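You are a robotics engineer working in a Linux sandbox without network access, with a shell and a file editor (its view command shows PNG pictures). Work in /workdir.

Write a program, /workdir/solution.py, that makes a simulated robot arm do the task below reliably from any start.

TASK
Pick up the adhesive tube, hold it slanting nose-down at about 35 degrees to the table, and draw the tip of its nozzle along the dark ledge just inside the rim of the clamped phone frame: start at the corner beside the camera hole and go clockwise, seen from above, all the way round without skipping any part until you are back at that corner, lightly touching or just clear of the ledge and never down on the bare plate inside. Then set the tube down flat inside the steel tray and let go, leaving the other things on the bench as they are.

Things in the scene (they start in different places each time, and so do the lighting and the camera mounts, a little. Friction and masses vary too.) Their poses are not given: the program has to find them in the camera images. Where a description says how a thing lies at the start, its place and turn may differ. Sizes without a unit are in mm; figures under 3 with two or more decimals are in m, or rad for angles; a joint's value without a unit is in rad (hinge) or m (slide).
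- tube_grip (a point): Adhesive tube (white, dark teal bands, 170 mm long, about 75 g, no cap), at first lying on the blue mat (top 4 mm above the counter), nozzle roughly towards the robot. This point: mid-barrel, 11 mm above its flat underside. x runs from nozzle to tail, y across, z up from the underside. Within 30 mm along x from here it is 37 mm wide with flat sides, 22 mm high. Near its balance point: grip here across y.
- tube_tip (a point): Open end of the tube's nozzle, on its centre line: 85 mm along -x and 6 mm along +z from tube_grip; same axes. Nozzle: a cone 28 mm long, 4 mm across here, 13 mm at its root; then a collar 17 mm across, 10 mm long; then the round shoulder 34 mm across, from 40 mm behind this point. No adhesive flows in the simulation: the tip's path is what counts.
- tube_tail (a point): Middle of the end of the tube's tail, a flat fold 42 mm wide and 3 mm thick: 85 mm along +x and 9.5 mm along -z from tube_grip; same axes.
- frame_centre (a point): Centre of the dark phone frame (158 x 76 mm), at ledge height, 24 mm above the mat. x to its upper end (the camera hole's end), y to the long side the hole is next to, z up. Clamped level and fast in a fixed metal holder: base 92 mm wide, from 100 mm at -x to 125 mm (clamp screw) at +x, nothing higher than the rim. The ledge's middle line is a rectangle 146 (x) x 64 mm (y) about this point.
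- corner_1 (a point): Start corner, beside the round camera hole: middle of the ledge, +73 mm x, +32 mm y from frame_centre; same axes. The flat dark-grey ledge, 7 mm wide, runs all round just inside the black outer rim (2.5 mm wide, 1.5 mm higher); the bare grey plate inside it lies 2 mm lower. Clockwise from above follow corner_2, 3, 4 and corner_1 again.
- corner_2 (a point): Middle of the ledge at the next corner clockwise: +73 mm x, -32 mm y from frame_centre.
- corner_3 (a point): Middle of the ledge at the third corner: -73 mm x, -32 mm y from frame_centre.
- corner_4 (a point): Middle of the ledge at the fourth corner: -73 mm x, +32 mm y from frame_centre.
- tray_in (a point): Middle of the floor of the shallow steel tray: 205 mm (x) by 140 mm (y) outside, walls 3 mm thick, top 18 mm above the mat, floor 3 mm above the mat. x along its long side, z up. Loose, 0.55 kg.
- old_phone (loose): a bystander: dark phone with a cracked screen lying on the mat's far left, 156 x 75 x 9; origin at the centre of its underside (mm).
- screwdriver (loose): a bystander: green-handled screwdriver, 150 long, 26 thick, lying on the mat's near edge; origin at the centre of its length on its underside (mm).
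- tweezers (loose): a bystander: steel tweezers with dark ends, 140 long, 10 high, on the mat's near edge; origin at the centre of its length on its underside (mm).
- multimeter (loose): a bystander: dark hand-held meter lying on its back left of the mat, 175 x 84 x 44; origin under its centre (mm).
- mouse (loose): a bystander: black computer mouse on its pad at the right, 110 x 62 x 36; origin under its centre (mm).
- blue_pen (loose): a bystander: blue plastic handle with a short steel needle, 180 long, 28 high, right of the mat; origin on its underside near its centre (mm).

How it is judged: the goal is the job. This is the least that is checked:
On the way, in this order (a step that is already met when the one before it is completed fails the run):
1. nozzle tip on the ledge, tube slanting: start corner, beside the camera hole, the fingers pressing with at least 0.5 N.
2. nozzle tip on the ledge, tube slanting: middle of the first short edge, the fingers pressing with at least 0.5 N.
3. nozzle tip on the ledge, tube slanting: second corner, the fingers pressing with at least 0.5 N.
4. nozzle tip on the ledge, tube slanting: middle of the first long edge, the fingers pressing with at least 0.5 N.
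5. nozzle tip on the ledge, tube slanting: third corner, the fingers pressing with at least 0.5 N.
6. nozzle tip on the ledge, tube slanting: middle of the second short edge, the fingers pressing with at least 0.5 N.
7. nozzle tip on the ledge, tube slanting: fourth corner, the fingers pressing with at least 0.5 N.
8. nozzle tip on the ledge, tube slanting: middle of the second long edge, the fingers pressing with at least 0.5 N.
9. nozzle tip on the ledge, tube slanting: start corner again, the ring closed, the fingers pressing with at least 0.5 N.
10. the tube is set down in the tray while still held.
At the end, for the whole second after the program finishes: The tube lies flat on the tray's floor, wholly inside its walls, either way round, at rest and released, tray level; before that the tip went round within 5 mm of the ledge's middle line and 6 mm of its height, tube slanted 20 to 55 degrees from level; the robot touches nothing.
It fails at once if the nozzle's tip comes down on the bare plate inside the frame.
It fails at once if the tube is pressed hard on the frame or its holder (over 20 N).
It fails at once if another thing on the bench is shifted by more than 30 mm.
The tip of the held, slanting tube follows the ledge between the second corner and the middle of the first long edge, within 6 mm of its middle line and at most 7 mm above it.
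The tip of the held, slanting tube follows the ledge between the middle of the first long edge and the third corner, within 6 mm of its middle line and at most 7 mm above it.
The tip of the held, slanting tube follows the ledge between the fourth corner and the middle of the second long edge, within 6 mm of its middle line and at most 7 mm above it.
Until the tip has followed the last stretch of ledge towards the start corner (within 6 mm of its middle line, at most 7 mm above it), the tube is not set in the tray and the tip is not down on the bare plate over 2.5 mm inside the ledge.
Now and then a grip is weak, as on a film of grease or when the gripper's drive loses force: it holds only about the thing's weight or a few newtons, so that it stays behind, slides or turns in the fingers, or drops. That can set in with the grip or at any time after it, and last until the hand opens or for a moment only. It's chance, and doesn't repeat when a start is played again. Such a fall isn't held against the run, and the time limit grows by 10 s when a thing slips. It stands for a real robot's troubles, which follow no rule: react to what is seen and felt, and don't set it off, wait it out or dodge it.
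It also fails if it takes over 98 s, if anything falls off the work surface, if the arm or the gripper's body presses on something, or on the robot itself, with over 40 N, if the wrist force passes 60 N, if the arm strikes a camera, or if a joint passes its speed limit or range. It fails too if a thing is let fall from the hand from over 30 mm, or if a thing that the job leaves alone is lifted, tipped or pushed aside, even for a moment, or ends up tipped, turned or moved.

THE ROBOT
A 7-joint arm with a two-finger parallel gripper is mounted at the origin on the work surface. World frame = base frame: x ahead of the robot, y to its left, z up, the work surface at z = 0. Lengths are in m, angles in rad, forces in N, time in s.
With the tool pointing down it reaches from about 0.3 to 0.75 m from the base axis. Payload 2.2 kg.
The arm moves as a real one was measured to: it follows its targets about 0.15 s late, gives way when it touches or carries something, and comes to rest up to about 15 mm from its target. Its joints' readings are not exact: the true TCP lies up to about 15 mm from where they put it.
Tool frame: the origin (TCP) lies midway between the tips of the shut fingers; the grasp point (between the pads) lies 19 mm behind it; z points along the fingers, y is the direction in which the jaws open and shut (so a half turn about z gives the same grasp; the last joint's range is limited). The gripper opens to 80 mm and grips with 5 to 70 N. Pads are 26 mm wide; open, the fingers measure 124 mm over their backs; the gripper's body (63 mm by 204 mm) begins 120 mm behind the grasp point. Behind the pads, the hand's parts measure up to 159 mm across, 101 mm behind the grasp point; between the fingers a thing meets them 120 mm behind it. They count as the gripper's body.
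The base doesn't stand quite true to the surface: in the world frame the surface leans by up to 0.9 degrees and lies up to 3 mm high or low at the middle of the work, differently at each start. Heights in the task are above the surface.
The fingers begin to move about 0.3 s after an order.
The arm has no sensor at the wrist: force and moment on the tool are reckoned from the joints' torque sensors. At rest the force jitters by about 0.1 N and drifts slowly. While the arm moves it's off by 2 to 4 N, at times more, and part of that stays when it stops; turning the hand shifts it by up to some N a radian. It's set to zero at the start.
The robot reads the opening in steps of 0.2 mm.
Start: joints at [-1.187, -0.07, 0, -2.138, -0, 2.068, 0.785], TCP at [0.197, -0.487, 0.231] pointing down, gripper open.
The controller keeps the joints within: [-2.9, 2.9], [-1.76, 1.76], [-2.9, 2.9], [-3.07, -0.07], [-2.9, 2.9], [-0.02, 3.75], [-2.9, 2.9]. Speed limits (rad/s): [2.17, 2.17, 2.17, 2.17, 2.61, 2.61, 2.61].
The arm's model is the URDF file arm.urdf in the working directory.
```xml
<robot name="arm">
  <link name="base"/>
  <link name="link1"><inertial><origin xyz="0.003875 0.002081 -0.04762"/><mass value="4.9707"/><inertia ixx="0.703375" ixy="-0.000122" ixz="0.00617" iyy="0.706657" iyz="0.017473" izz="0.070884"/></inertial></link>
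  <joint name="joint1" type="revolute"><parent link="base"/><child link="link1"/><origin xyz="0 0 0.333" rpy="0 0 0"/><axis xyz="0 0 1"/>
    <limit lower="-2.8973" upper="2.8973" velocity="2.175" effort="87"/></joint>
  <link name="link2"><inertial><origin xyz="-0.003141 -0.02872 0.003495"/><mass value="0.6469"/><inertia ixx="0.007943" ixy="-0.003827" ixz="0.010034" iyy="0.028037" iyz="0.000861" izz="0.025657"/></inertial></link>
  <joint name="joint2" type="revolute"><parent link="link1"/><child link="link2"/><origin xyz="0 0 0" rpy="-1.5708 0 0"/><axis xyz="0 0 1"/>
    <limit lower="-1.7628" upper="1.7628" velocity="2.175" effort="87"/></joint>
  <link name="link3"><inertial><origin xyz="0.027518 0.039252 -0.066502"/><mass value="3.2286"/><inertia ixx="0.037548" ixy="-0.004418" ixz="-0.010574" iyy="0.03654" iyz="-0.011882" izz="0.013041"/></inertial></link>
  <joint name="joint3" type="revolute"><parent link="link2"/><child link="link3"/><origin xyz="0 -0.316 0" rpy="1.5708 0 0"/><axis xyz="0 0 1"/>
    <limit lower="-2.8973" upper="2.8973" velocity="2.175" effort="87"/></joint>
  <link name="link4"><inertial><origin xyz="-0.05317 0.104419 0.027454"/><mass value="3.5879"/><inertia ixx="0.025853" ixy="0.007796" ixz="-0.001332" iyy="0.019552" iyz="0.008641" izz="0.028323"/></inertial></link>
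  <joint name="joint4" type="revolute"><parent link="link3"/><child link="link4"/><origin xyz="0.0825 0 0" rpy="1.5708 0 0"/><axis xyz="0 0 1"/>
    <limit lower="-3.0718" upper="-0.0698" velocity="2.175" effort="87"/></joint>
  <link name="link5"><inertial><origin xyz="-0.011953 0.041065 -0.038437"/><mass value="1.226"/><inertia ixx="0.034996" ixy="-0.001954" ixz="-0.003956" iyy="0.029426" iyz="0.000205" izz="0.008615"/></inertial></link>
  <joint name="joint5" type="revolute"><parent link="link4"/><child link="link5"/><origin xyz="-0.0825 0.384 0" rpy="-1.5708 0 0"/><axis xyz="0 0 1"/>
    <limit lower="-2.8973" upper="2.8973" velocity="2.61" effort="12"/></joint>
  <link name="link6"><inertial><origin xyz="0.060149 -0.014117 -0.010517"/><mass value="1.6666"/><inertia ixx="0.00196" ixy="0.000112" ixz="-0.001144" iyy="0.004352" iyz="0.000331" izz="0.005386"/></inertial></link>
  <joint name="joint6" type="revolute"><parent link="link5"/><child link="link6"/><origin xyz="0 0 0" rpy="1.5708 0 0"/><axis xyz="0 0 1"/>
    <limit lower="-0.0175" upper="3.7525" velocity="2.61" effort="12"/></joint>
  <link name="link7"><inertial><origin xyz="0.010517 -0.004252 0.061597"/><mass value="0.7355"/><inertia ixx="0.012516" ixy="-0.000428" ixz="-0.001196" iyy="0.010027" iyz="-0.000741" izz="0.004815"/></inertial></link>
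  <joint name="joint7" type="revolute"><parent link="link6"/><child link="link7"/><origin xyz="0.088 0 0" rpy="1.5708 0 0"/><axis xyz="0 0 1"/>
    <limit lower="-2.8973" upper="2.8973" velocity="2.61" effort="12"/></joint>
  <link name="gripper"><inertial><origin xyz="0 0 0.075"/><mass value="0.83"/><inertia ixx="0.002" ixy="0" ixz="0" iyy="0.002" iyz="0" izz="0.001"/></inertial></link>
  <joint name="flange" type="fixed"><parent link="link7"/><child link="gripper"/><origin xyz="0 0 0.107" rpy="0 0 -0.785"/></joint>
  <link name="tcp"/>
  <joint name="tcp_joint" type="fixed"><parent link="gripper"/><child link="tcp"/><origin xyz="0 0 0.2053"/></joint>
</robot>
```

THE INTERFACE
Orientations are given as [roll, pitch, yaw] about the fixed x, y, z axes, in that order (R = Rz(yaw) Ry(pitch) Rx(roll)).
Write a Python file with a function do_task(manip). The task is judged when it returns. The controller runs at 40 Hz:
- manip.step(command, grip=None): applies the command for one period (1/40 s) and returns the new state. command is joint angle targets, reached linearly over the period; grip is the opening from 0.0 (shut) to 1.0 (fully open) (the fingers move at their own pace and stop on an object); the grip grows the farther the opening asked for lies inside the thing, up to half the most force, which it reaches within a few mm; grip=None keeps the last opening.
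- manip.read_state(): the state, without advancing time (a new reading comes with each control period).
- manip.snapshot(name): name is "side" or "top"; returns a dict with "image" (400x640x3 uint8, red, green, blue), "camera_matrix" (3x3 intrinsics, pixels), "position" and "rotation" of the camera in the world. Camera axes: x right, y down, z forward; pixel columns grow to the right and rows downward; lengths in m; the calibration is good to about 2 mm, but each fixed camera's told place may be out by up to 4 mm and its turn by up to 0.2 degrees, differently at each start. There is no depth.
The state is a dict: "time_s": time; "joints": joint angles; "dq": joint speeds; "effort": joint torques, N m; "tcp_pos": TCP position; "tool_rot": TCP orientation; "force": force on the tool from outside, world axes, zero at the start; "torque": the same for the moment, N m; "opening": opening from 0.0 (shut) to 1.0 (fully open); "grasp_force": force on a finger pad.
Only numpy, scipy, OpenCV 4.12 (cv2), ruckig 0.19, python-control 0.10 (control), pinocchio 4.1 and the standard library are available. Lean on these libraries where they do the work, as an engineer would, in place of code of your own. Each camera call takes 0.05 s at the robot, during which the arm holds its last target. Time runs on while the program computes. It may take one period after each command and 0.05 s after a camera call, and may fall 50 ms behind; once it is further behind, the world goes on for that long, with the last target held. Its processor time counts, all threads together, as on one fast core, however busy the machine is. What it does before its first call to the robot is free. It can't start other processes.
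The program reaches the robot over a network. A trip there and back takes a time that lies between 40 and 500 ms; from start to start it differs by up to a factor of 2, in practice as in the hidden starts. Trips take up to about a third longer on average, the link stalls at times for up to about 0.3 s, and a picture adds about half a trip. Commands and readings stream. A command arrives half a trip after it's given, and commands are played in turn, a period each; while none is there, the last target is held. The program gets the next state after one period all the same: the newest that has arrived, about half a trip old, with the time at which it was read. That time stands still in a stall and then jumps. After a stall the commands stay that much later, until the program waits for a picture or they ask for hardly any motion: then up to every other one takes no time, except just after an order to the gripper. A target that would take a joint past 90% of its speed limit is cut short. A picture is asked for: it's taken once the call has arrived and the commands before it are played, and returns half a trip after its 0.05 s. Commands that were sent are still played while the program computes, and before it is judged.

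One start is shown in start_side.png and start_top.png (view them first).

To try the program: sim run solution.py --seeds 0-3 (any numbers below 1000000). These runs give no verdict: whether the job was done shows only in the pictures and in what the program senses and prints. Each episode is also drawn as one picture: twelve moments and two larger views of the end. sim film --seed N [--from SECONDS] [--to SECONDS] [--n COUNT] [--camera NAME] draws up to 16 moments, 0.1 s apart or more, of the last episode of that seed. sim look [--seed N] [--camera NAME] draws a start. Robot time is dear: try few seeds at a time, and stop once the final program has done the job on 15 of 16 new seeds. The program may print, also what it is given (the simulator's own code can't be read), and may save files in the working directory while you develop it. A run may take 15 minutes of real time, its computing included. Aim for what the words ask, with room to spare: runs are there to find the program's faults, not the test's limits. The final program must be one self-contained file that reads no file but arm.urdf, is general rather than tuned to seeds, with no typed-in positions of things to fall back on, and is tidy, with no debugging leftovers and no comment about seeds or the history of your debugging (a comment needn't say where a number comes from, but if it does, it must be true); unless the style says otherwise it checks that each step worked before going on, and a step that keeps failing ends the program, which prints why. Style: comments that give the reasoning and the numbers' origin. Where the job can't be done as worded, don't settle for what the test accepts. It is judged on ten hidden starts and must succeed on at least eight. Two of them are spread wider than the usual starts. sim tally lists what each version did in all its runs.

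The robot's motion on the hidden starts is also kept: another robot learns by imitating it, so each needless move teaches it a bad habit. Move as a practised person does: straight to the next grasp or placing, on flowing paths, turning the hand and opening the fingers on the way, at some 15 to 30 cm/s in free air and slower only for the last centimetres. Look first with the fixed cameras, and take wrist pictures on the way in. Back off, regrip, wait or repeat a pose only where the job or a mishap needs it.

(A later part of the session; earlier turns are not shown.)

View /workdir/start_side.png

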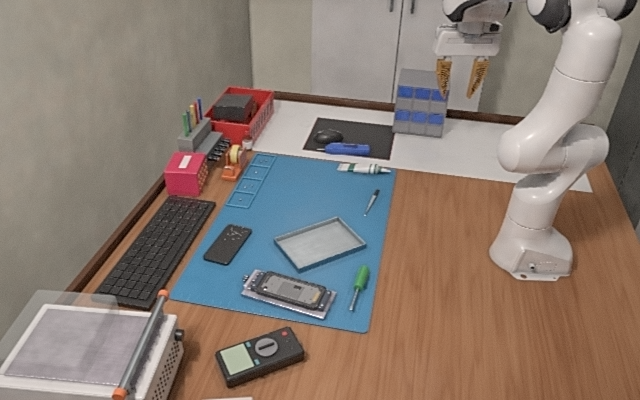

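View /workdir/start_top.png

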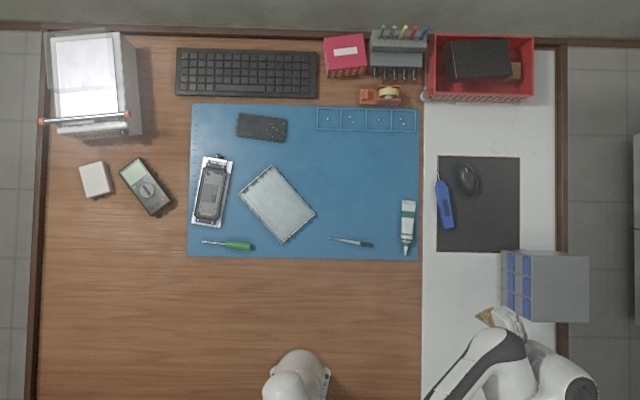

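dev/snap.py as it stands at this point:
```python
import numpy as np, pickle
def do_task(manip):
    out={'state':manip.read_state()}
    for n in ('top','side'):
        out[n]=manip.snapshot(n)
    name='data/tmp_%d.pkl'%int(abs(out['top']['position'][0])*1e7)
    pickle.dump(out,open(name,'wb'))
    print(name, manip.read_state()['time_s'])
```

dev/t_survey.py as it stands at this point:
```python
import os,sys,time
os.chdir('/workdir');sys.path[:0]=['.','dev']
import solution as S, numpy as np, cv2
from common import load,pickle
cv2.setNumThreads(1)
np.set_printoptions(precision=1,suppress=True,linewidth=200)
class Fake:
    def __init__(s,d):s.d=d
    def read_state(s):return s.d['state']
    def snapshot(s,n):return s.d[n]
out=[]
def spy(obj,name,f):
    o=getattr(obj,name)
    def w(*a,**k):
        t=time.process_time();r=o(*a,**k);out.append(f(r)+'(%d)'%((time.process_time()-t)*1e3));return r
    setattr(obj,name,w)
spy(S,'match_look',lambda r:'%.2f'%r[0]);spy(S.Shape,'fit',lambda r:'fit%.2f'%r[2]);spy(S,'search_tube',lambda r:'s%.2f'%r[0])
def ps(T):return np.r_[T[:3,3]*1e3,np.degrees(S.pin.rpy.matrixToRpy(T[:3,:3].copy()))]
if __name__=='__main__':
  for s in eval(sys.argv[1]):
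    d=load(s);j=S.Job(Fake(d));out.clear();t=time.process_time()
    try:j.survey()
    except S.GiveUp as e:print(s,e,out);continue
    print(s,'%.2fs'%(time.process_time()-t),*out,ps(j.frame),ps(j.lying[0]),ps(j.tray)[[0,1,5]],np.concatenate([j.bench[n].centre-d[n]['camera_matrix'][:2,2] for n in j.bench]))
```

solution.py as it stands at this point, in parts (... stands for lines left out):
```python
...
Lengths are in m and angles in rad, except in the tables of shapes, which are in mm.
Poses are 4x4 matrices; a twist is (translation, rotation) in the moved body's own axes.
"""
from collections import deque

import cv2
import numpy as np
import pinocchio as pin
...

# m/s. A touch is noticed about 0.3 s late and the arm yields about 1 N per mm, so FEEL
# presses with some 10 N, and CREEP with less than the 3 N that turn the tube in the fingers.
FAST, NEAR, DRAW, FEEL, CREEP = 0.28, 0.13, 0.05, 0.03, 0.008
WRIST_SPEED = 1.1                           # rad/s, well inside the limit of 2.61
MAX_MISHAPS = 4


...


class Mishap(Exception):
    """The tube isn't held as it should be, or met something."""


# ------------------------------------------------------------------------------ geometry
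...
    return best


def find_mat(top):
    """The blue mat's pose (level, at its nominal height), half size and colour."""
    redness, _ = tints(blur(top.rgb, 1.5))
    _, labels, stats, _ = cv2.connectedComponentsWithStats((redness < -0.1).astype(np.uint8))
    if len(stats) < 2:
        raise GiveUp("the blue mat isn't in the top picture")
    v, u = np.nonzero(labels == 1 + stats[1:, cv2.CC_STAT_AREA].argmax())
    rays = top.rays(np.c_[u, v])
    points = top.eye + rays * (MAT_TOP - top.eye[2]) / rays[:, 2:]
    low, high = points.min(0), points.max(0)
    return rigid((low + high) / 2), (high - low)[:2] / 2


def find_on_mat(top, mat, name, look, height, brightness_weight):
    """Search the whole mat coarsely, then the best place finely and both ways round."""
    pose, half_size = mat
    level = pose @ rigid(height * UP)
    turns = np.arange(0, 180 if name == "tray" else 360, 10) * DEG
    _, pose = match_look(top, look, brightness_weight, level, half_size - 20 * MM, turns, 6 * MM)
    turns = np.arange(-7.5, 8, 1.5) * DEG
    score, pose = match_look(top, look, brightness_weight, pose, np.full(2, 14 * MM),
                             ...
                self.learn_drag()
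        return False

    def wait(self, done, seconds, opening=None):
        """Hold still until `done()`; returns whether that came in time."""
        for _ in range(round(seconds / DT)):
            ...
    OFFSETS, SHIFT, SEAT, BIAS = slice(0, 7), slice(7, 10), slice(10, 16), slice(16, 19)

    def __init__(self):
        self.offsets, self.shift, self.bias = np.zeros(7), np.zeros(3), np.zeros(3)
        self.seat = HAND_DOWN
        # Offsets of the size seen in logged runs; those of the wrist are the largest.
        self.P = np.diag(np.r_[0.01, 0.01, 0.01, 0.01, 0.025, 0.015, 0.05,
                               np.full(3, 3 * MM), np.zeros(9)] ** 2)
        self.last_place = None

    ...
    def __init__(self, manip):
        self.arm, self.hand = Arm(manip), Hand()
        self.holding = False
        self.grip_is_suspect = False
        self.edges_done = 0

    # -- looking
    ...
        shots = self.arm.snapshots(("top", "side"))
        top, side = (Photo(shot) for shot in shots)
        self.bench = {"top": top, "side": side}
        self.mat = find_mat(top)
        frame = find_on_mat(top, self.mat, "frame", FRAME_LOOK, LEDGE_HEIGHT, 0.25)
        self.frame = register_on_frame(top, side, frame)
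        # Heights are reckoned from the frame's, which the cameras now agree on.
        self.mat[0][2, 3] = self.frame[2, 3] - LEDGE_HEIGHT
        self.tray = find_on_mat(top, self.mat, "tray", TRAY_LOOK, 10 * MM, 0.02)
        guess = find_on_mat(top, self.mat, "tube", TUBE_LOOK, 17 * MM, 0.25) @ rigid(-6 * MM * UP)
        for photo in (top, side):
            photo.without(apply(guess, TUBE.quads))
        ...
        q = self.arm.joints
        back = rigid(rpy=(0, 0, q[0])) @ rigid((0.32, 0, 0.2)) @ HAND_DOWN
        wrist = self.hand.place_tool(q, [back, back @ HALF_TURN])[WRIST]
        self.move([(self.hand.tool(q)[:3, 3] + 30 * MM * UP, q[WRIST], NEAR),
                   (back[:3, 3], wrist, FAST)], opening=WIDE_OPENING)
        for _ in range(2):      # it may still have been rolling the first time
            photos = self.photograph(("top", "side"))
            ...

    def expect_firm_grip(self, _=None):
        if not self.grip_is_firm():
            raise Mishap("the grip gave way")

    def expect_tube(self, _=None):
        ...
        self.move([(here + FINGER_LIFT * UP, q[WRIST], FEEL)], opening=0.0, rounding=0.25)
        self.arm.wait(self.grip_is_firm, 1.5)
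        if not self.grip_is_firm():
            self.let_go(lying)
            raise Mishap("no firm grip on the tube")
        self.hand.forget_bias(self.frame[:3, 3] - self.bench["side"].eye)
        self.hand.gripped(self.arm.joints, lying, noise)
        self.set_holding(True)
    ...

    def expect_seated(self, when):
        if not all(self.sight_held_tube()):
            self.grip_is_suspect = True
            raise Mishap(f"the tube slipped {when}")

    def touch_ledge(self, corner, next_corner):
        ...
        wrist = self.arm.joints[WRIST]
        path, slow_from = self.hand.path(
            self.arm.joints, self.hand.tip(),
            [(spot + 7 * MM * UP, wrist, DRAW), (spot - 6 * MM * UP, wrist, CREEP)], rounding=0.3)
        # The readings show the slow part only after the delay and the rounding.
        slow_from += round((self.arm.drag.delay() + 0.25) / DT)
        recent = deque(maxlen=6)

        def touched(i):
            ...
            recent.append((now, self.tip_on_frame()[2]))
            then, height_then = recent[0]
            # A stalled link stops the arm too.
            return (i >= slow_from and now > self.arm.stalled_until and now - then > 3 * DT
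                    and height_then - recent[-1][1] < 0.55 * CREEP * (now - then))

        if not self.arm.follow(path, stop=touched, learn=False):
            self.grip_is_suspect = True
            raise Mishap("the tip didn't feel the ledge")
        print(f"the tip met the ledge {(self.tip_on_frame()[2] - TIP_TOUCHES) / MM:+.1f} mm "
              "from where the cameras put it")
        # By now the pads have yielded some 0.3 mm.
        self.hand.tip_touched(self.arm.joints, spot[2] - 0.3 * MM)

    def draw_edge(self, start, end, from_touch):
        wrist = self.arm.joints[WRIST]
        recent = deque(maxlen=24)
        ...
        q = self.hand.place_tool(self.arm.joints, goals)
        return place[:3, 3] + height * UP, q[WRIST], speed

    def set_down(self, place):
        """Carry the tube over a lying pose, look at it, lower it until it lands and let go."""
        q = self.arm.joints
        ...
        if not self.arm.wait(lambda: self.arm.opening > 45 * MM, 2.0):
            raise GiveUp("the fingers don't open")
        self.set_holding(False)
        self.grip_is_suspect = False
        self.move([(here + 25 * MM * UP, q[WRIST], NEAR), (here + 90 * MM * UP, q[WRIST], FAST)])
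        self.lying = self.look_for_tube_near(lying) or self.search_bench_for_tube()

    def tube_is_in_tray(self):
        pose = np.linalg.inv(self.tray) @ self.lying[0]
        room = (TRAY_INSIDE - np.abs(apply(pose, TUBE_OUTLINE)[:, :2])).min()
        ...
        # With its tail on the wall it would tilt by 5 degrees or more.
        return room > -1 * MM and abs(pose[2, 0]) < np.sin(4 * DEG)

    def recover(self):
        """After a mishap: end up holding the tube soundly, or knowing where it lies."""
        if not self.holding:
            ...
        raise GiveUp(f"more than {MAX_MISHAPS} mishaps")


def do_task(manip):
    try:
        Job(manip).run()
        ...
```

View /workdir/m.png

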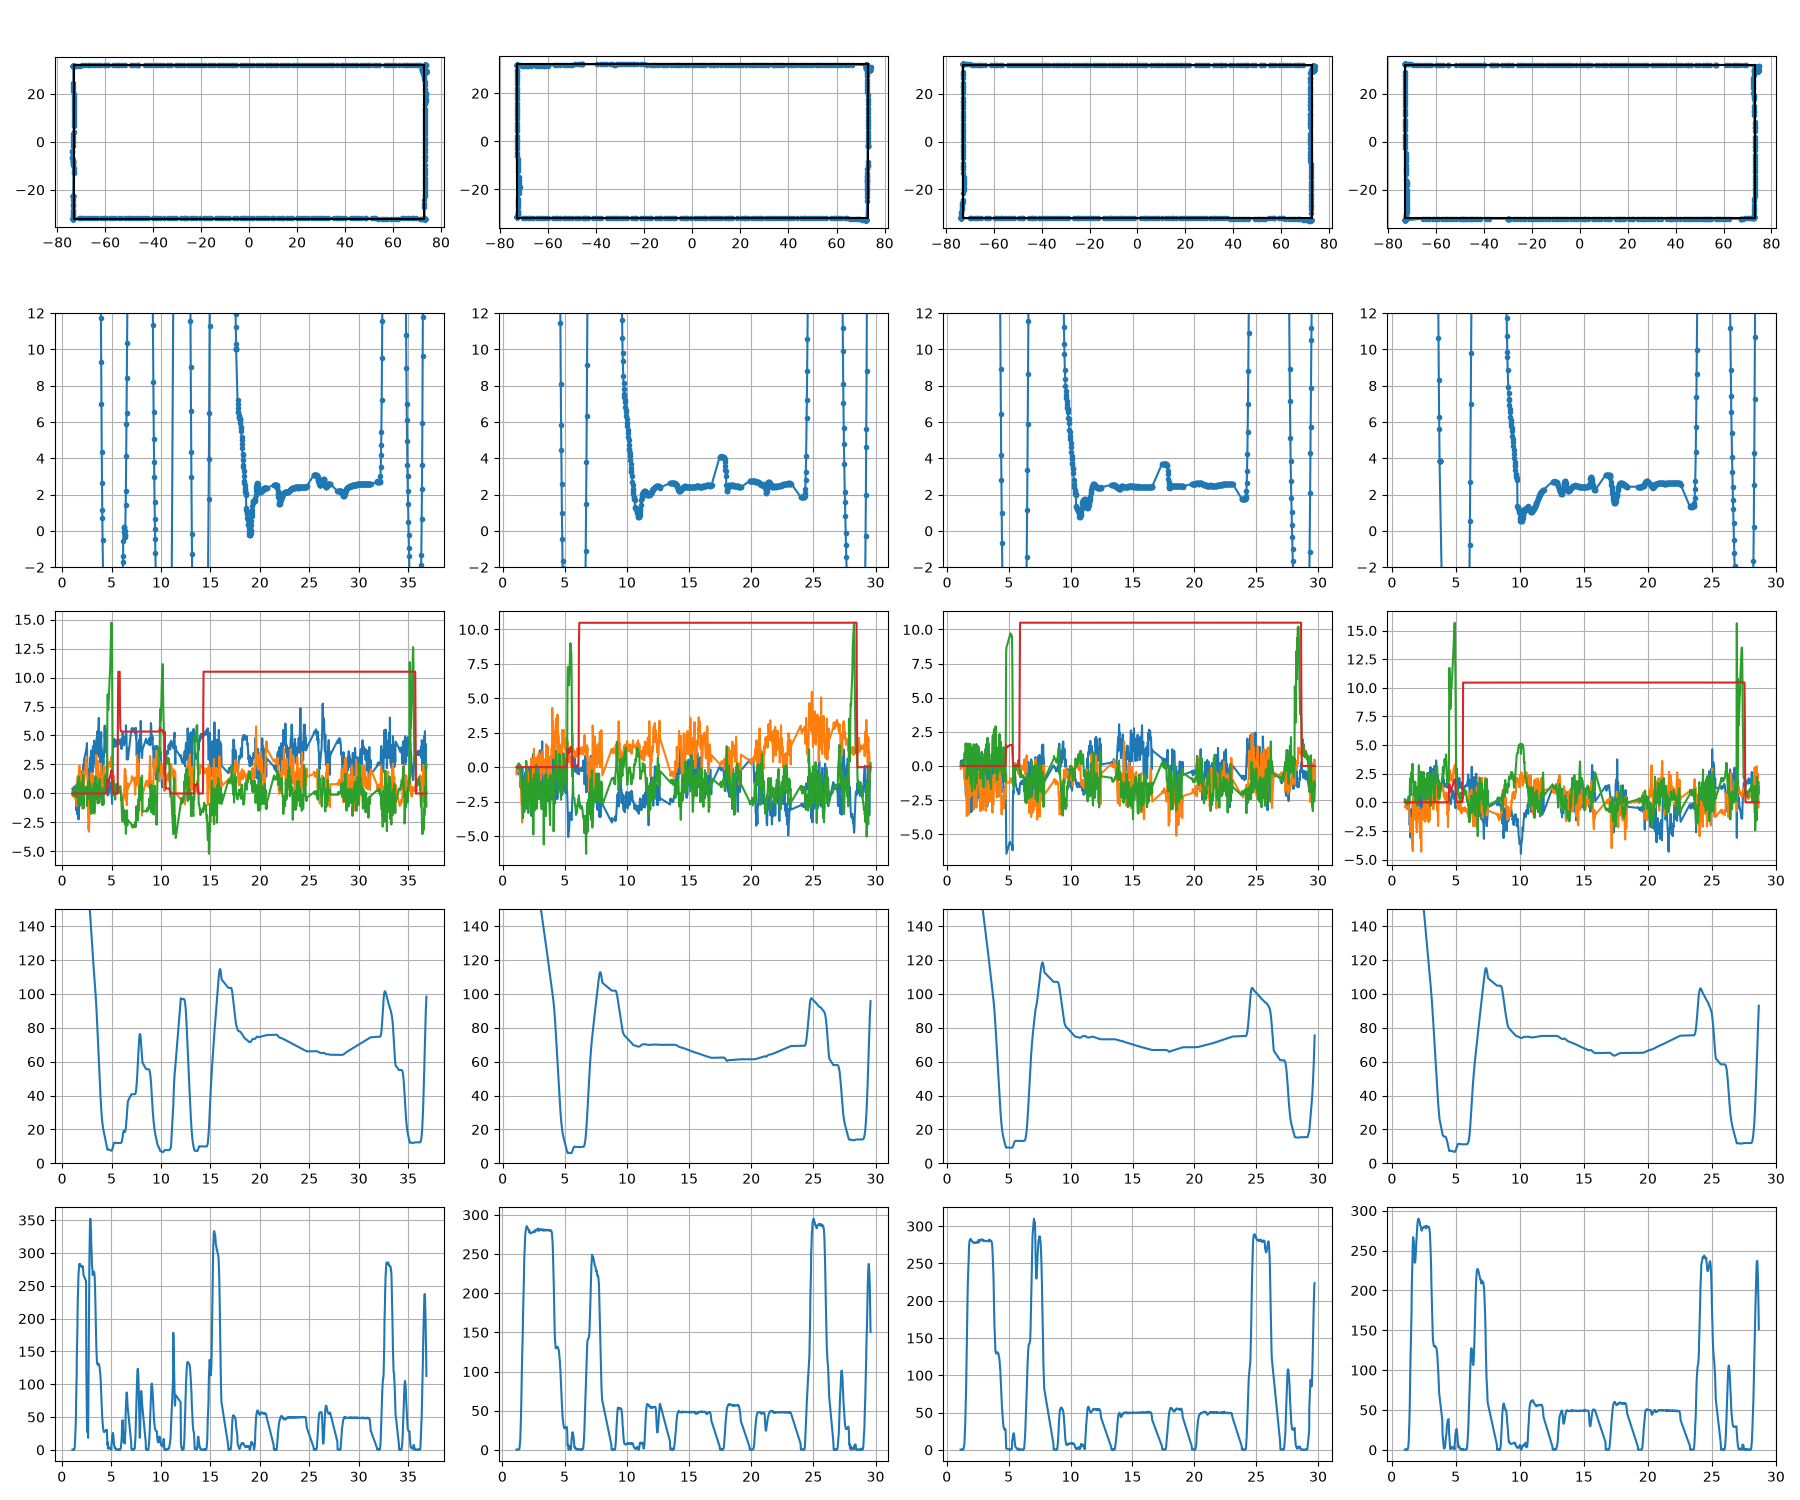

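```bash
cd /workdir; cat > dev/ed.py <<'E'
s=open('/workdir/solution.py').read()
def rep(a,b):
    global s
    assert s.count(a)==1,(s.count(a),a);s=s.replace(a,b)
def between(a,b,new):
    global s
    i=s.index(a);j=s.index(b,i);s=s[:i]+new+s[j:]
def save():open('/workdir/solution.py','w').write(s)
E
python3 - <<'E'
import sys;sys.path.insert(0,'dev')
from ed import *
rep('''    """The tube isn't held as it should be, or met something."""
''','''    """A step went wrong, but can be tried again."""


class Slip(Mishap):
    """The grip can't be trusted any more."""
''')
rep("0.03, 0.008","0.03, 0.006");rep("MAX_MISHAPS = 4","MAX_MISHAPS = 5")
rep('''    def wait(self, done''','''    def brake(self):
        """End a broken-off move gently, and wait until the readings have caught up."""
        stride = self.sent[-1][1:8] - self.sent[-2][1:8]
        for share in np.linspace(1, 0, 7)[1:]:
            self.step(self.command + share * stride)
        self.wait(lambda: False, self.drag.delay() + 0.1)

    def wait(self, done''')
rep('''        self.offsets, self.shift, self.bias = np.zeros(7), np.zeros(3), np.zeros(3)
        self.seat = HAND_DOWN
        # Offsets of the size seen in logged runs; those of the wrist are the largest.
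        self.P = np.diag(np.r_[0.01, 0.01, 0.01, 0.01, 0.025, 0.015, 0.05,
''','''        # The offsets start from their means over logged runs, with generous doubts.
        self.offsets = np.array([0, 0.005, 0, -0.002, 0.022, -0.005, 0.028])
        self.shift, self.bias, self.seat = np.zeros(3), np.zeros(3), HAND_DOWN
        self.P = np.diag(np.r_[0.008, 0.008, 0.008, 0.008, 0.02, 0.015, 0.03,
''')
rep('raise Mishap("the grip gave way")','raise Slip("the grip gave way")')
rep("        self.grip_is_suspect = False\n        self.edges_done = 0","        self.edges_done = 0")
rep('''            self.grip_is_suspect = True
            raise Mishap(f"the tube slipped {when}")''','''            raise Slip(f"the tube slipped {when}")''')
rep('''            self.grip_is_suspect = True
            raise Mishap("the tip didn't feel the ledge")''','''            raise Slip("the tip didn't feel the ledge")''')
rep("spot + 7 * MM * UP","spot + 5.5 * MM * UP");rep("spot - 6 * MM * UP","spot - 5 * MM * UP")
rep("recent = deque(maxlen=6)","recent = deque(maxlen=8)");rep("now - then > 3 * DT","now - then > 5 * DT")
rep('''spot[2] - 0.3 * MM)
''','''spot[2] - 0.3 * MM)
        self.hand.loosen(spread((0, 0, 0), (0, 0.6, 0)))        # it may turn the tube a little
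''')
rep('''            self.let_go(lying)
            raise Mishap("no firm grip on the tube")
''','''            missed = not 30 * MM < self.arm.opening < 42 * MM
            self.open_fingers()
            if missed:
                self.rise_and_find(lying)
            raise Mishap("the fingers missed the barrel" if missed else "the grip is weak")
''')
between("    def set_down","    def tube_is_in_tray",'''    def carry_over(self, place):
        """Bring the tube level above a lying pose, and see whether it really is."""
        q = self.arm.joints
        here = self.hand.tube(q)[:3, 3]
        # 45 mm clears the tray's wall and the holder, even with the tube somewhat tilted.
        self.move([(here + 30 * MM * UP, q[WRIST], NEAR), self.levelling_leg(place, 75 * MM, FAST),
                   self.levelling_leg(place, 45 * MM, NEAR)], self.hand.seat[:3, 3],
                  stop=self.expect_tube)
        seen, seated = self.sight_held_tube()
        if not seated:
            print("the tube has moved in the fingers" if seen else "the tube is hard to see")

    def set_down(self, place):
        """Lower the tube until it lands, and let go. Returns the pose it should lie in."""
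        legs = [self.levelling_leg(place, 12 * MM, NEAR), self.levelling_leg(place, -20 * MM, FEEL)]
        if self.hand.tube(self.arm.joints)[2, 3] < legs[0][0][2]:
            legs = legs[1:]
        if not self.move_to_touch(legs, self.hand.seat[:3, 3]):
            raise Mishap("the tube met nothing to lie on")
        landed = self.hand.tube(self.arm.joints)
        self.open_fingers()
        return rigid((*landed[:2, 3], place[2, 3]), (0, 0, heading(landed)))

    def open_fingers(self):
        """Open where the hand is, easing off any contact meanwhile."""
        q = self.arm.joints
        self.move([(self.hand.tool(q)[:3, 3], q[WRIST], FEEL)], opening=NARROW_OPENING,
                  rounding=0.25)
        if not self.arm.wait(lambda: self.arm.opening > 45 * MM, 2.0):
            raise GiveUp("the fingers don't open")
        self.set_holding(False)

    def rise_and_find(self, lying):
        """Lift the empty hand clear and see how the tube lies: as expected, or elsewhere."""
        q = self.arm.joints
        here = self.hand.tool(q)[:3, 3]
        clear = np.r_[here[:2], max(here[2] + 30 * MM, lying[2, 3] + 80 * MM)]
        self.move([(here + 25 * MM * UP, q[WRIST], NEAR), (clear, q[WRIST], FAST)],
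                  opening=NARROW_OPENING)
        self.lying = self.look_for_tube_near(lying) or self.search_bench_for_tube()

''')
between("    def recover","def do_task",'''    def recover(self, mishap):
        """End up either holding the tube well enough to go on, or knowing where it lies."""
        if not self.holding:
            return
        self.arm.brake()
        here = self.hand.tube(self.arm.joints)[:3, 3]
        if self.fingers_are_empty():
            self.set_holding(False)
            if np.linalg.norm(here - self.lying[0][:3, 3]) < 0.12:      # it may have stayed behind
                self.rise_and_find(self.lying[0])
            else:
                self.lying = self.search_bench_for_tube()
        elif isinstance(mishap, Slip) and self.edges_done < 4:
            # A grip that has slipped may go on slipping: take a fresh one where the tube lay
            # at first, a place known to be free.
            if np.linalg.norm((here - self.first_place[:3, 3])[:2]) > 20 * MM:
                self.carry_over(self.first_place)
            self.lying = self.set_down(self.first_place), spread((4, 3, 2), (1, 1, 3))

    def run(self):
        self.survey()
        mishap = None
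        for _ in range(MAX_MISHAPS + 1):
            try:
                if mishap:
                    self.recover(mishap)
                if not self.holding:
                    self.pick()
                if self.edges_done < 4:
                    self.draw_ring()
                place = self.tray @ rigid(GRIP_HEIGHT * UP)
                self.carry_over(place)
                self.rise_and_find(self.set_down(place))
                if not self.tube_is_in_tray():
                    raise Mishap("the tube doesn't lie flat in the tray")
                return
            except Mishap as error:
                mishap = error
                print(f"{self.arm.state['time_s']:.1f} s: {mishap}")
        raise GiveUp(f"more than {MAX_MISHAPS} mishaps, the last: {mishap}")


''')
rep('''        self.move([(self.hand.tool(q)[:3, 3] + 30 * MM * UP, q[WRIST], NEAR),
                   (back[:3, 3], wrist, FAST)], opening=WIDE_OPENING)''','''        # The fingers stay as they are until they are clear of whatever the tube fell against.
        self.move([(self.hand.tool(q)[:3, 3] + 30 * MM * UP, q[WRIST], NEAR),
                   (back[:3, 3], wrist, FAST)])''')
between("def find_mat","def find_on_mat",'''def find_mat(top):
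    """The blue mat's pose (level, at its nominal height) and half size, and a copy of the
    photo in which the mat covers everything around it too."""
    redness, _ = tints(blur(top.rgb, 1.5))
    _, labels, stats, _ = cv2.connectedComponentsWithStats((redness < -0.1).astype(np.uint8))
    if len(stats) < 2:
        raise GiveUp("the blue mat isn't in the top picture")
    blue = labels == 1 + stats[1:, cv2.CC_STAT_AREA].argmax()
    rays = top.rays(np.argwhere(blue)[:, ::-1])
    points = top.eye + rays * (MAT_TOP - top.eye[2]) / rays[:, 2:]
    corners = cv2.boxPoints(cv2.minAreaRect(points[:, :2].astype(np.float32)))
    plain = copy(top)
    plain.rgb = np.where(top.silhouette(np.c_[corners, np.full(4, MAT_TOP)])[..., None],
                         top.rgb, np.median(top.rgb[blue], 0))
    low, high = points.min(0), points.max(0)
    return (rigid((low + high) / 2), (high - low)[:2] / 2), plain


''')
rep("from collections import deque\n","from collections import deque\nfrom copy import copy\n")
rep("self.mat = find_mat(top)","self.mat, plain = find_mat(top)")
rep('find_on_mat(top, self.mat, "frame"','find_on_mat(plain, self.mat, "frame"')
rep('find_on_mat(top, self.mat, "tray"','find_on_mat(plain, self.mat, "tray"')
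rep('find_on_mat(top, self.mat, "tube"','find_on_mat(plain, self.mat, "tube"')
rep("        # Heights are reckoned","        plain.centre = top.centre\n        # Heights are reckoned")
save()
E
sim run dev/snap.py --seeds 24-83 > o.txt; python3 - <<'E'
import re,os
t=open('o.txt').read()
for s,n in re.findall(r'seed (\d+):.*?(data/tmp_\d+.pkl)',t,re.S): os.rename(n,'data/snap_%s.pkl'%s)
E
cat > dev/t_margin.py <<'E'
from t_survey import *
from multiprocessing import Pool
def one(s):
    d=load(s);j=S.Job(Fake(d));out.clear()
    try:j.survey()
    except S.GiveUp as e:return f'{s} FAIL {e} {out}',None
    o=list(out);top=S.Photo(d['top'],j.bench['top']);_,pl=S.find_mat(top);m=[]
    flip=S.match_look(pl,S.FRAME_LOOK,.25,j.frame@S.HALF_TURN,np.full(2,.014),np.arange(-3,4,1.5)*S.DEG,.002)[0]
    col=np.median(pl.rgb[:20].reshape(-1,3),0)
    for look,T,w,h in((S.FRAME_LOOK,j.frame,.25,.024),(S.TRAY_LOOK,j.tray,.02,.01),(S.TUBE_LOOK,j.lying[0],.25,.017)):
        p=S.copy(pl);p.rgb=pl.rgb.copy();hh=np.abs([x[:4] for x in look]).max(0).reshape(2,2).max(1)+5
        p.rgb[p.silhouette(S.apply(T,np.array([(a*hh[0],b*hh[1],0) for a in(-1,1) for b in(-1,1)])/1e3))]=col
        m.append(S.match_look(p,look,w,j.mat[0]@S.rigid(h*S.UP),j.mat[1]-.02,np.arange(0,360,10)*S.DEG,.006)[0])
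    g=lambda i:o[i].split('(')[0]
    tr=S.apply(np.linalg.inv(j.frame),j.lying[0][:3,3])
    return f"{s} frame {g(0)}/{m[0]:.2f} flip {g(1)}/{flip:.2f} {g(2)} tray {g(3)}/{m[1]:.2f} tube {g(5)}/{m[2]:.2f} {g(7)} {g(8)} F{ps(j.frame)} T{ps(j.lying[0])[[0,1,5]]} dz {tr[2]*1e3:.1f}",ps(j.frame)
with Pool(4) as p:R=p.map(one,range(84))
for r in R:print(r[0])
E
export OMP_NUM_THREADS=1 OPENBLAS_NUM_THREADS=1; python3 dev/t_margin.py
```

```text
0 frame 0.77/0.53 flip 0.81/0.76 fit0.22 tray 0.87/0.54 tube 0.85/0.57 s1.23 fit0.20 F[532.9 235.4  28.8   0.5  -0.  -21.8] T[612.7  21.  -37. ] dz -15.0
1 frame 0.81/0.56 flip 0.81/0.75 fit0.27 tray 0.91/0.56 tube 0.79/0.55 s1.22 fit0.18 F[ 557.2 -215.2   28.8    0.2    0.3   20.5] T[499.8 -67.   15.2] dz -12.1
2 frame 0.80/0.56 flip 0.80/0.75 fit0.20 tray 0.91/0.54 tube 0.78/0.58 s1.32 fit0.16 F[605.6  92.4  27.3   0.2  -0.2 -18.6] T[562.9 278.4 -37.9] dz -12.1
3 frame 0.79/0.57 flip 0.82/0.76 fit0.22 tray 0.91/0.55 tube 0.82/0.59 s1.24 fit0.19 F[ 554.4 -257.6   27.9   -0.    -0.6    3.5] T[541.9  63.2  22.7] dz -13.1
4 frame 0.88/0.55 flip 0.87/0.82 fit0.28 tray 0.87/0.54 tube 0.87/0.55 s1.23 fit0.17 F[590.3  43.2  27.4  -0.2   0.4 -19.4] T[596.3 224.9  -1.8] dz -13.8
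5 frame 0.79/0.57 flip 0.80/0.74 fit0.19 tray 0.93/0.54 tube 0.85/0.62 s1.14 fit0.21 F[494.5 236.8  28.7   0.7  -0.   -9.5] T[ 547.6 -216.9  -19.6] dz -14.0
6 frame 0.80/0.54 flip 0.85/0.79 fit0.18 tray 0.86/0.53 tube 0.80/0.57 s1.17 fit0.25 F[575.3 221.1  28.7  -0.1   0.2  -5.5] T[ 508.6 -238.3   23.8] dz -12.9
7 frame 0.78/0.58 flip 0.82/0.77 fit0.23 tray 0.93/0.54 tube 0.78/0.59 s1.15 fit0.21 F[597.1 221.1  29.    0.4  -0.2 -12.3] T[568.1 108.5   0.8] dz -15.0
8 frame 0.80/0.54 flip 0.86/0.81 fit0.31 tray 0.87/0.54 tube 0.80/0.56 s1.10 fit0.20 F[586.4 -54.1  28.7  -0.1   0.2  13.3] T[ 561.5 -202.3  -17.6] dz -12.5
9 frame 0.78/0.54 flip 0.80/0.75 fit0.18 tray 0.94/0.55 tube 0.81/0.57 s1.22 fit0.18 F[535.3 237.7  25.4  -0.    0.4  12.8] T[558.9 115.5 -17.9] dz -13.0
10 frame 0.80/0.57 flip 0.83/0.78 fit0.21 tray 0.94/0.53 tube 0.84/0.58 s1.07 fit0.20 F[561.  224.7  27.2   0.2   0.5 -16.1] T[540.9  17.4 -16.4] dz -13.5
11 frame 0.86/0.55 flip 0.85/0.79 fit0.28 tray 0.93/0.55 tube 0.86/0.59 s1.08 fit0.22 F[498.  -99.6  27.7  -0.1  -0.2 -21.7] T[ 574.3 -275.2   10.2] dz -12.7
12 frame 0.74/0.57 flip 0.80/0.74 fit0.30 tray 0.93/0.55 tube 0.85/0.57 s1.14 fit0.30 F[505.9 215.6  28.   -0.2  -0.1 -14.6] T[630.6  54.4  19. ] dz -11.8
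13 frame 0.71/0.55 flip 0.73/0.68 fit0.30 tray 0.91/0.63 tube 0.83/0.58 s1.22 fit0.17 F[479.9 270.9  28.9   0.3   0.4 -10.7] T[503.4   0.9  31.2] dz -13.6
14 frame 0.77/0.53 flip 0.80/0.73 fit0.29 tray 0.90/0.58 tube 0.82/0.57 s1.27 fit0.20 F[ 533.8 -181.3   28.7   -0.2   -0.5   16.9] T[586.1  94.   -3. ] dz -13.5
15 frame 0.85/0.53 flip 0.85/0.78 fit0.33 tray 0.92/0.55 tube 0.70/0.58 s0.93 fit0.22 F[518.7  54.   27.2   0.4   0.1 -20.7] T[ 593.  -292.    33.6] dz -13.9
16 frame 0.75/0.55 flip 0.79/0.73 fit0.29 tray 0.91/0.54 tube 0.81/0.58 s1.24 fit0.24 F[581.9 266.3  29.1   0.   -0.1  -6.5] T[548.2  57.7  16.2] dz -13.1
17 frame 0.77/0.51 flip 0.84/0.78 fit0.21 tray 0.92/0.54 tube 0.80/0.60 s1.14 fit0.18 F[532.9  22.6  30.4   0.2  -0.2  -5.9] T[ 520.5 -139.3    7.6] dz -13.7
18 frame 0.88/0.56 flip 0.87/0.82 fit0.26 tray 0.91/0.63 tube 0.88/0.58 s1.26 fit0.19 F[533.4  -6.9  27.    0.1  -0.4 -19.3] T[ 497.7 -188.    20.1] dz -13.4
19 frame 0.82/0.59 flip 0.80/0.73 fit0.33 tray 0.87/0.58 tube 0.84/0.57 s1.26 fit0.22 F[ 530.  -261.2   28.6    0.3   -0.5  -20. ] T[628.2  45.3  17.2] dz -12.3
20 frame 0.84/0.54 flip 0.87/0.82 fit0.25 tray 0.92/0.60 tube 0.81/0.61 s1.16 fit0.22 F[568.8 -30.3  28.5  -0.2  -0.2   0.9] T[ 520.  -140.5  -27.1] dz -11.9
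21 frame 0.80/0.65 flip 0.82/0.74 fit0.29 tray 0.89/0.53 tube 0.88/0.56 s1.21 fit0.22 F[574.  163.4  28.2  -0.3   0.6 -18.9] T[ 455.3 -264.     0.3] dz -12.6
22 frame 0.78/0.59 flip 0.83/0.77 fit0.25 tray 0.92/0.54 tube 0.83/0.59 s1.16 fit0.18 F[492.4 245.2  27.3  -0.    0.3   6.8] T[ 585.4 -190.2  -50.6] dz -13.0
23 frame 0.84/0.53 flip 0.84/0.78 fit0.22 tray 0.87/0.65 tube 0.82/0.56 s1.24 fit0.22 F[540.5 113.6  27.9  -0.4  -0.1 -18. ] T[561.4 269.2 -16. ] dz -14.8
24 frame 0.83/0.57 flip 0.81/0.76 fit0.33 tray 0.93/0.55 tube 0.75/0.60 s1.34 fit0.20 F[515.  -40.8  30.4   0.6  -0.3   0.4] T[480.1 287.1  13.3] dz -11.8
25 frame 0.77/0.54 flip 0.81/0.75 fit0.24 tray 0.92/0.56 tube 0.80/0.56 s1.07 fit0.24 F[475.1 269.7  27.6  -0.1   0.2  -5.9] T[553.   15.7  36.8] dz -12.6
26 frame 0.83/0.53 flip 0.85/0.80 fit0.31 tray 0.95/0.54 tube 0.87/0.58 s1.18 fit0.20 F[ 575.6 -246.8   27.6   -0.3   -0.4    9.8] T[507.6  21.1 -19.5] dz -13.6
27 frame 0.81/0.53 flip 0.85/0.80 fit0.24 tray 0.91/0.54 tube 0.82/0.58 s1.25 fit0.21 F[509.1  16.5  27.3   0.2  -0.4  -7.8] T[587.6 257.6 -11.1] dz -12.5
28 frame 0.82/0.57 flip 0.82/0.76 fit0.26 tray 0.90/0.56 tube 0.78/0.57 s1.16 fit0.23 F[ 473.  -221.6   28.6    0.2   -0.2  -21.4] T[611.8 -85.1  23.7] dz -12.3
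29 frame 0.83/0.53 flip 0.81/0.76 fit0.30 tray 0.94/0.54 tube 0.82/0.58 s1.25 fit0.19 F[516.7  18.3  27.1  -0.3  -0.  -10.9] T[569.8 154.3  -9.4] dz -14.4
30 frame 0.71/0.58 flip 0.78/0.73 fit0.37 tray 0.92/0.55 tube 0.76/0.57 s0.85 fit0.28 F[563.5 178.5  27.9  -0.6  -0.1   4.4] T[ 540.5 -287.6   -3.1] dz -12.2
31 frame 0.85/0.54 flip 0.85/0.79 fit0.25 tray 0.86/0.54 tube 0.89/0.57 s1.34 fit0.22 F[498.6 225.2  29.2   0.1  -0.4  -1.3] T[574.3  75.6  20.1] dz -13.6
32 frame 0.80/0.58 flip 0.82/0.77 fit0.22 tray 0.85/0.54 tube 0.83/0.52 s1.16 fit0.18 F[500.4 -24.   29.1   0.1  -0.2  -7.9] T[ 537.4 -238.5    2.6] dz -13.2
33 frame 0.84/0.54 flip 0.84/0.79 fit0.22 tray 0.94/0.54 tube 0.84/0.58 s1.14 fit0.21 F[506.5 236.4  27.   -0.    0.4 -11.3] T[504.1 -57.5 -23.9] dz -12.9
34 frame 0.78/0.54 flip 0.81/0.75 fit0.37 tray 0.92/0.57 tube 0.79/0.57 s1.06 fit0.23 F[623.4  90.2  26.6  -0.2  -0.    7. ] T[ 630.6 -199.4   35.1] dz -12.6
35 frame 0.83/0.54 flip 0.82/0.78 fit0.23 tray 0.91/0.59 tube 0.85/0.56 s1.14 fit0.19 F[478.6 246.6  28.2   0.5  -0.1  20.4] T[ 504.3 -140.6  -12.2] dz -13.9
36 frame 0.77/0.56 flip 0.83/0.78 fit0.23 tray 0.92/0.54 tube 0.85/0.57 s1.20 fit0.20 F[ 529.2 -120.7   28.7   -0.2    0.5   -4.3] T[509.7 309.9   1.5] dz -13.2
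37 frame 0.82/0.53 flip 0.83/0.78 fit0.29 tray 0.93/0.54 tube 0.82/0.62 s1.20 fit0.16 F[608.4 -63.8  28.4  -0.3   0.6   9.3] T[620.2  94.5  -6.5] dz -14.2
38 frame 0.76/0.52 flip 0.81/0.75 fit0.29 tray 0.91/0.61 tube 0.78/0.56 s0.97 fit0.27 F[550.8 -91.3  27.4  -0.3  -0.4   6.2] T[ 507.7 -261.5  -45.8] dz -11.6
39 frame 0.81/0.59 flip 0.80/0.74 fit0.28 tray 0.93/0.54 tube 0.82/0.58 s1.16 fit0.18 F[ 573.6 -168.4   28.     0.4   -0.    -8.6] T[522.5 193.6   8.7] dz -12.4
40 frame 0.79/0.53 flip 0.82/0.77 fit0.21 tray 0.92/0.54 tube 0.83/0.58 s1.25 fit0.20 F[ 579.1 -261.5   28.9   -0.5    0.3  -20.1] T[563.6 195.8 -40.2] dz -13.8
41 frame 0.75/0.55 flip 0.83/0.77 fit0.26 tray 0.87/0.56 tube 0.80/0.58 s1.13 fit0.18 F[549.  133.6  30.5  -0.5   0.1  15.1] T[ 608.6 -165.7   30.5] dz -11.9
42 frame 0.83/0.55 flip 0.83/0.77 fit0.30 tray 0.88/0.54 tube 0.82/0.55 s1.19 fit0.19 F[571.5  76.3  28.7   0.3  -0.1   9.1] T[480.7 215.7  10.6] dz -11.9
43 frame 0.77/0.54 flip 0.82/0.76 fit0.33 tray 0.94/0.56 tube 0.81/0.59 s1.37 fit0.30 F[ 480.2 -273.    29.4   -0.3   -0.4   15.4] T[476.7 285.4  19.1] dz -13.4
44 frame 0.78/0.52 flip 0.78/0.72 fit0.18 tray 0.92/0.55 tube 0.77/0.59 s1.20 fit0.17 F[ 542.7 -272.1   29.4   -0.8   -0.3   21.5] T[575.3 256.4  12.2] dz -14.1
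45 frame 0.79/0.51 flip 0.84/0.79 fit0.18 tray 0.91/0.52 tube 0.83/0.57 s1.21 fit0.20 F[604.4 207.9  27.3  -0.3  -0.   14.4] T[541.2 -82.7  -3.1] dz -12.4
46 frame 0.79/0.53 flip 0.87/0.82 fit0.22 tray 0.87/0.53 tube 0.86/0.58 s1.17 fit0.22 F[603.9 -25.1  27.6  -0.3   0.1   5.4] T[621.2 125.2   0.1] dz -14.1
47 frame 0.82/0.58 flip 0.83/0.78 fit0.27 tray 0.88/0.55 tube 0.79/0.58 s1.17 fit0.19 F[ 592.7 -136.2   26.9   -0.1    0.   -18.4] T[565.   67.1  38.8] dz -13.3
48 frame 0.83/0.56 flip 0.82/0.76 fit0.24 tray 0.87/0.54 tube 0.85/0.56 s1.14 fit0.15 F[520.3 -99.7  27.2  -0.2   0.    8.7] T[ 579.6 -207.1  -11. ] dz -11.7
49 frame 0.76/0.56 flip 0.83/0.77 fit0.22 tray 0.91/0.54 tube 0.77/0.58 s1.15 fit0.19 F[ 499.3 -175.7   27.2    0.7    0.     5.4] T[467.8 230.2  -5.7] dz -12.0
50 frame 0.79/0.53 flip 0.83/0.77 fit0.31 tray 0.93/0.54 tube 0.86/0.58 s1.29 fit0.21 F[490.5 242.   26.4   0.2   0.3  21.9] T[542.1  72.5  -1.3] dz -13.6
51 frame 0.80/0.54 flip 0.84/0.78 fit0.18 tray 0.94/0.55 tube 0.80/0.55 s1.20 fit0.16 F[511.1  -4.2  28.3  -0.4  -0.1 -12.9] T[ 482.2 -259.5   -5.8] dz -12.1
52 frame 0.78/0.54 flip 0.80/0.75 fit0.36 tray 0.92/0.54 tube 0.86/0.57 s1.26 fit0.24 F[ 596.6 -228.1   27.9   -0.1    0.1  -22.6] T[548.3 106.2  28.8] dz -13.2
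53 frame 0.84/0.53 flip 0.82/0.77 fit0.36 tray 0.91/0.54 tube 0.76/0.56 s1.17 fit0.28 F[589.2 -12.3  28.7  -0.4   0.   20.1] T[ 491.8 -216.8   -6.8] dz -11.5
54 frame 0.78/0.55 flip 0.83/0.77 fit0.22 tray 0.90/0.57 tube 0.86/0.56 s1.15 fit0.22 F[ 544.5 -283.8   26.8    0.3   -0.1    3.8] T[541.2 128.2 -15.2] dz -12.5
55 frame 0.81/0.53 flip 0.84/0.79 fit0.24 tray 0.90/0.54 tube 0.84/0.58 s1.21 fit0.18 F[572.5 242.5  28.1  -0.3   0.2 -12.4] T[ 491.1 -260.2   12. ] dz -12.6
56 frame 0.80/0.54 flip 0.83/0.78 fit0.21 tray 0.93/0.53 tube 0.84/0.56 s1.19 fit0.19 F[570.9 257.4  26.2  -0.3   0.1  10.3] T[607.3  36.1   6.9] dz -12.3
57 frame 0.80/0.53 flip 0.84/0.79 fit0.19 tray 0.94/0.55 tube 0.85/0.57 s1.22 fit0.15 F[ 517.6 -109.9   29.5    0.1   -0.4   -7.3] T[ 587.5 -228.6    8.3] dz -13.4
58 frame 0.77/0.53 flip 0.85/0.80 fit0.25 tray 0.92/0.68 tube 0.90/0.57 s1.19 fit0.19 F[556.8 -63.6  26.7   0.3   0.2 -13.3] T[467.8 210.7 -19.9] dz -12.3
59 frame 0.77/0.55 flip 0.82/0.77 fit0.18 tray 0.91/0.59 tube 0.78/0.60 s1.29 fit0.18 F[ 568.1 -245.7   28.4   -0.6   -0.    -5.8] T[480.  216.5  35.8] dz -13.9
60 frame 0.78/0.56 flip 0.80/0.75 fit0.30 tray 0.92/0.55 tube 0.83/0.57 s1.17 fit0.20 F[ 574.9 -234.5   26.2    0.    -0.3   22.1] T[555.2 134.5 -22.9] dz -13.0
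61 frame 0.84/0.56 flip 0.85/0.79 fit0.22 tray 0.91/0.55 tube 0.85/0.58 s1.09 fit0.24 F[522.5 233.4  28.3   0.2  -0.3   9.5] T[ 536.  -259.6   20.1] dz -13.2
62 frame 0.86/0.54 flip 0.84/0.78 fit0.20 tray 0.88/0.54 tube 0.88/0.57 s0.76 fit0.26 F[536.9 278.3  26.6  -0.7  -0.2  -9.8] T[ 476.1 -289.3  -23.2] dz -12.2
63 frame 0.83/0.55 flip 0.82/0.76 fit0.20 tray 0.93/0.54 tube 0.82/0.57 s1.17 fit0.22 F[ 527.2 -268.1   26.2    0.1    0.3    0.3] T[569.1 180.6 -27.9] dz -12.9
64 frame 0.82/0.54 flip 0.84/0.79 fit0.21 tray 0.94/0.55 tube 0.79/0.58 s1.33 fit0.19 F[502.1 231.8  28.    0.1   0.5  -8.1] T[585.1  63.1  25.6] dz -13.3
65 frame 0.79/0.54 flip 0.80/0.73 fit0.44 tray 0.90/0.60 tube 0.77/0.58 s0.84 fit0.26 F[534.7 160.2  27.8  -0.   -0.1 -12.3] T[ 558.8 -144.1   -6.6] dz -13.0
66 frame 0.76/0.54 flip 0.83/0.77 fit0.26 tray 0.92/0.55 tube 0.89/0.59 s1.23 fit0.23 F[ 508.4 -159.3   26.5    0.7   -0.1    5.8] T[491.6 255.5 -11.7] dz -11.9
67 frame 0.86/0.54 flip 0.84/0.79 fit0.20 tray 0.88/0.54 tube 0.91/0.55 s1.19 fit0.21 F[ 569.  -256.6   28.3    0.3   -0.1   -9.3] T[549.4 -78.5 -50.9] dz -12.0
68 frame 0.74/0.54 flip 0.82/0.77 fit0.32 tray 0.94/0.53 tube 0.81/0.58 s1.17 fit0.22 F[ 598.4 -212.8   27.6    0.    -0.6    5.2] T[590.8 118.1  -5.5] dz -13.0
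69 frame 0.82/0.57 flip 0.80/0.74 fit0.39 tray 0.87/0.54 tube 0.83/0.56 s0.94 fit0.21 F[570.   85.8  25.2   0.4  -0.6  10.8] T[496.9 242.8  34.2] dz -11.4
70 frame 0.78/0.53 flip 0.82/0.76 fit0.27 tray 0.90/0.54 tube 0.85/0.60 s1.10 fit0.18 F[ 513.  -162.5   26.9    0.3   -0.6   20.9] T[481.9 179.5 -19.1] dz -12.4
71 frame 0.74/0.57 flip 0.80/0.74 fit0.32 tray 0.94/0.55 tube 0.86/0.53 s1.03 fit0.16 F[552.5 -33.1  28.2  -0.2  -0.    5.9] T[ 591.  -145.6   20. ] dz -12.0
72 frame 0.76/0.58 flip 0.78/0.72 fit0.29 tray 0.91/0.54 tube 0.77/0.56 s1.26 fit0.17 F[629.1  67.7  28.3  -0.1   0.1 -17.7] T[497.7 309.6   0.1] dz -13.3
73 frame 0.73/0.56 flip 0.77/0.71 fit0.37 tray 0.89/0.54 tube 0.81/0.56 s0.95 fit0.24 F[530.4 116.   27.6   0.   -0.7  22.5] T[ 489.7 -259.   -42. ] dz -13.0
74 frame 0.80/0.52 flip 0.82/0.75 fit0.21 tray 0.88/0.64 tube 0.87/0.57 s1.15 fit0.17 F[501.5 106.2  28.   -0.6   0.1   7.3] T[ 580.5 -224.9   19.4] dz -11.9
75 frame 0.81/0.54 flip 0.81/0.75 fit0.24 tray 0.89/0.57 tube 0.83/0.57 s1.21 fit0.19 F[477.2 218.7  27.4   0.   -0.    8.5] T[537.5 -87.   37. ] dz -13.0
76 frame 0.85/0.52 flip 0.84/0.79 fit0.28 tray 0.91/0.54 tube 0.83/0.58 s1.25 fit0.24 F[472.7 267.5  29.8  -0.1  -0.7  10. ] T[ 539.4 -122.1  -18.7] dz -12.8
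77 frame 0.83/0.54 flip 0.84/0.79 fit0.17 tray 0.87/0.56 tube 0.71/0.57 s1.28 fit0.18 F[578.6  42.1  27.9  -0.4   0.2  -7.5] T[546.3 265.3  22.3] dz -14.0
78 frame 0.76/0.56 flip 0.82/0.76 fit0.20 tray 0.86/0.54 tube 0.78/0.55 s1.28 fit0.17 F[ 573.7 -163.4   26.4    0.6    0.    15.1] T[562.1 110.3 -12. ] dz -11.7
79 frame 0.83/0.55 flip 0.83/0.77 fit0.23 tray 0.89/0.52 tube 0.81/0.57 s1.16 fit0.24 F[ 480.4 -238.6   29.9   -0.3   -0.2  -21.5] T[527.8 282.6  23.6] dz -13.3
80 frame 0.78/0.54 flip 0.84/0.78 fit0.27 tray 0.93/0.55 tube 0.78/0.57 s1.17 fit0.21 F[ 521.8 -127.2   29.1    0.2   -0.6    4.4] T[570.7  23.3 -16.1] dz -12.3
81 frame 0.77/0.55 flip 0.85/0.79 fit0.27 tray 0.93/0.59 tube 0.81/0.57 s1.23 fit0.21 F[537.  227.3  28.1  -0.   -0.5   5.1] T[540.7  76.8  44.5] dz -12.9
82 frame 0.78/0.57 flip 0.80/0.74 fit0.31 tray 0.89/0.54 tube 0.83/0.56 s1.19 fit0.21 F[572.9  39.3  27.1   0.4  -0.2  22.1] T[558.2 268.2   4.2] dz -11.8
83 frame 0.83/0.55 flip 0.83/0.77 fit0.22 tray 0.92/0.54 tube 0.88/0.58 s1.21 fit0.19 F[ 503.1 -223.3   28.9    0.4   -0.7   -8.8] T[521.8  38.5  11.4] dz -11.9
```

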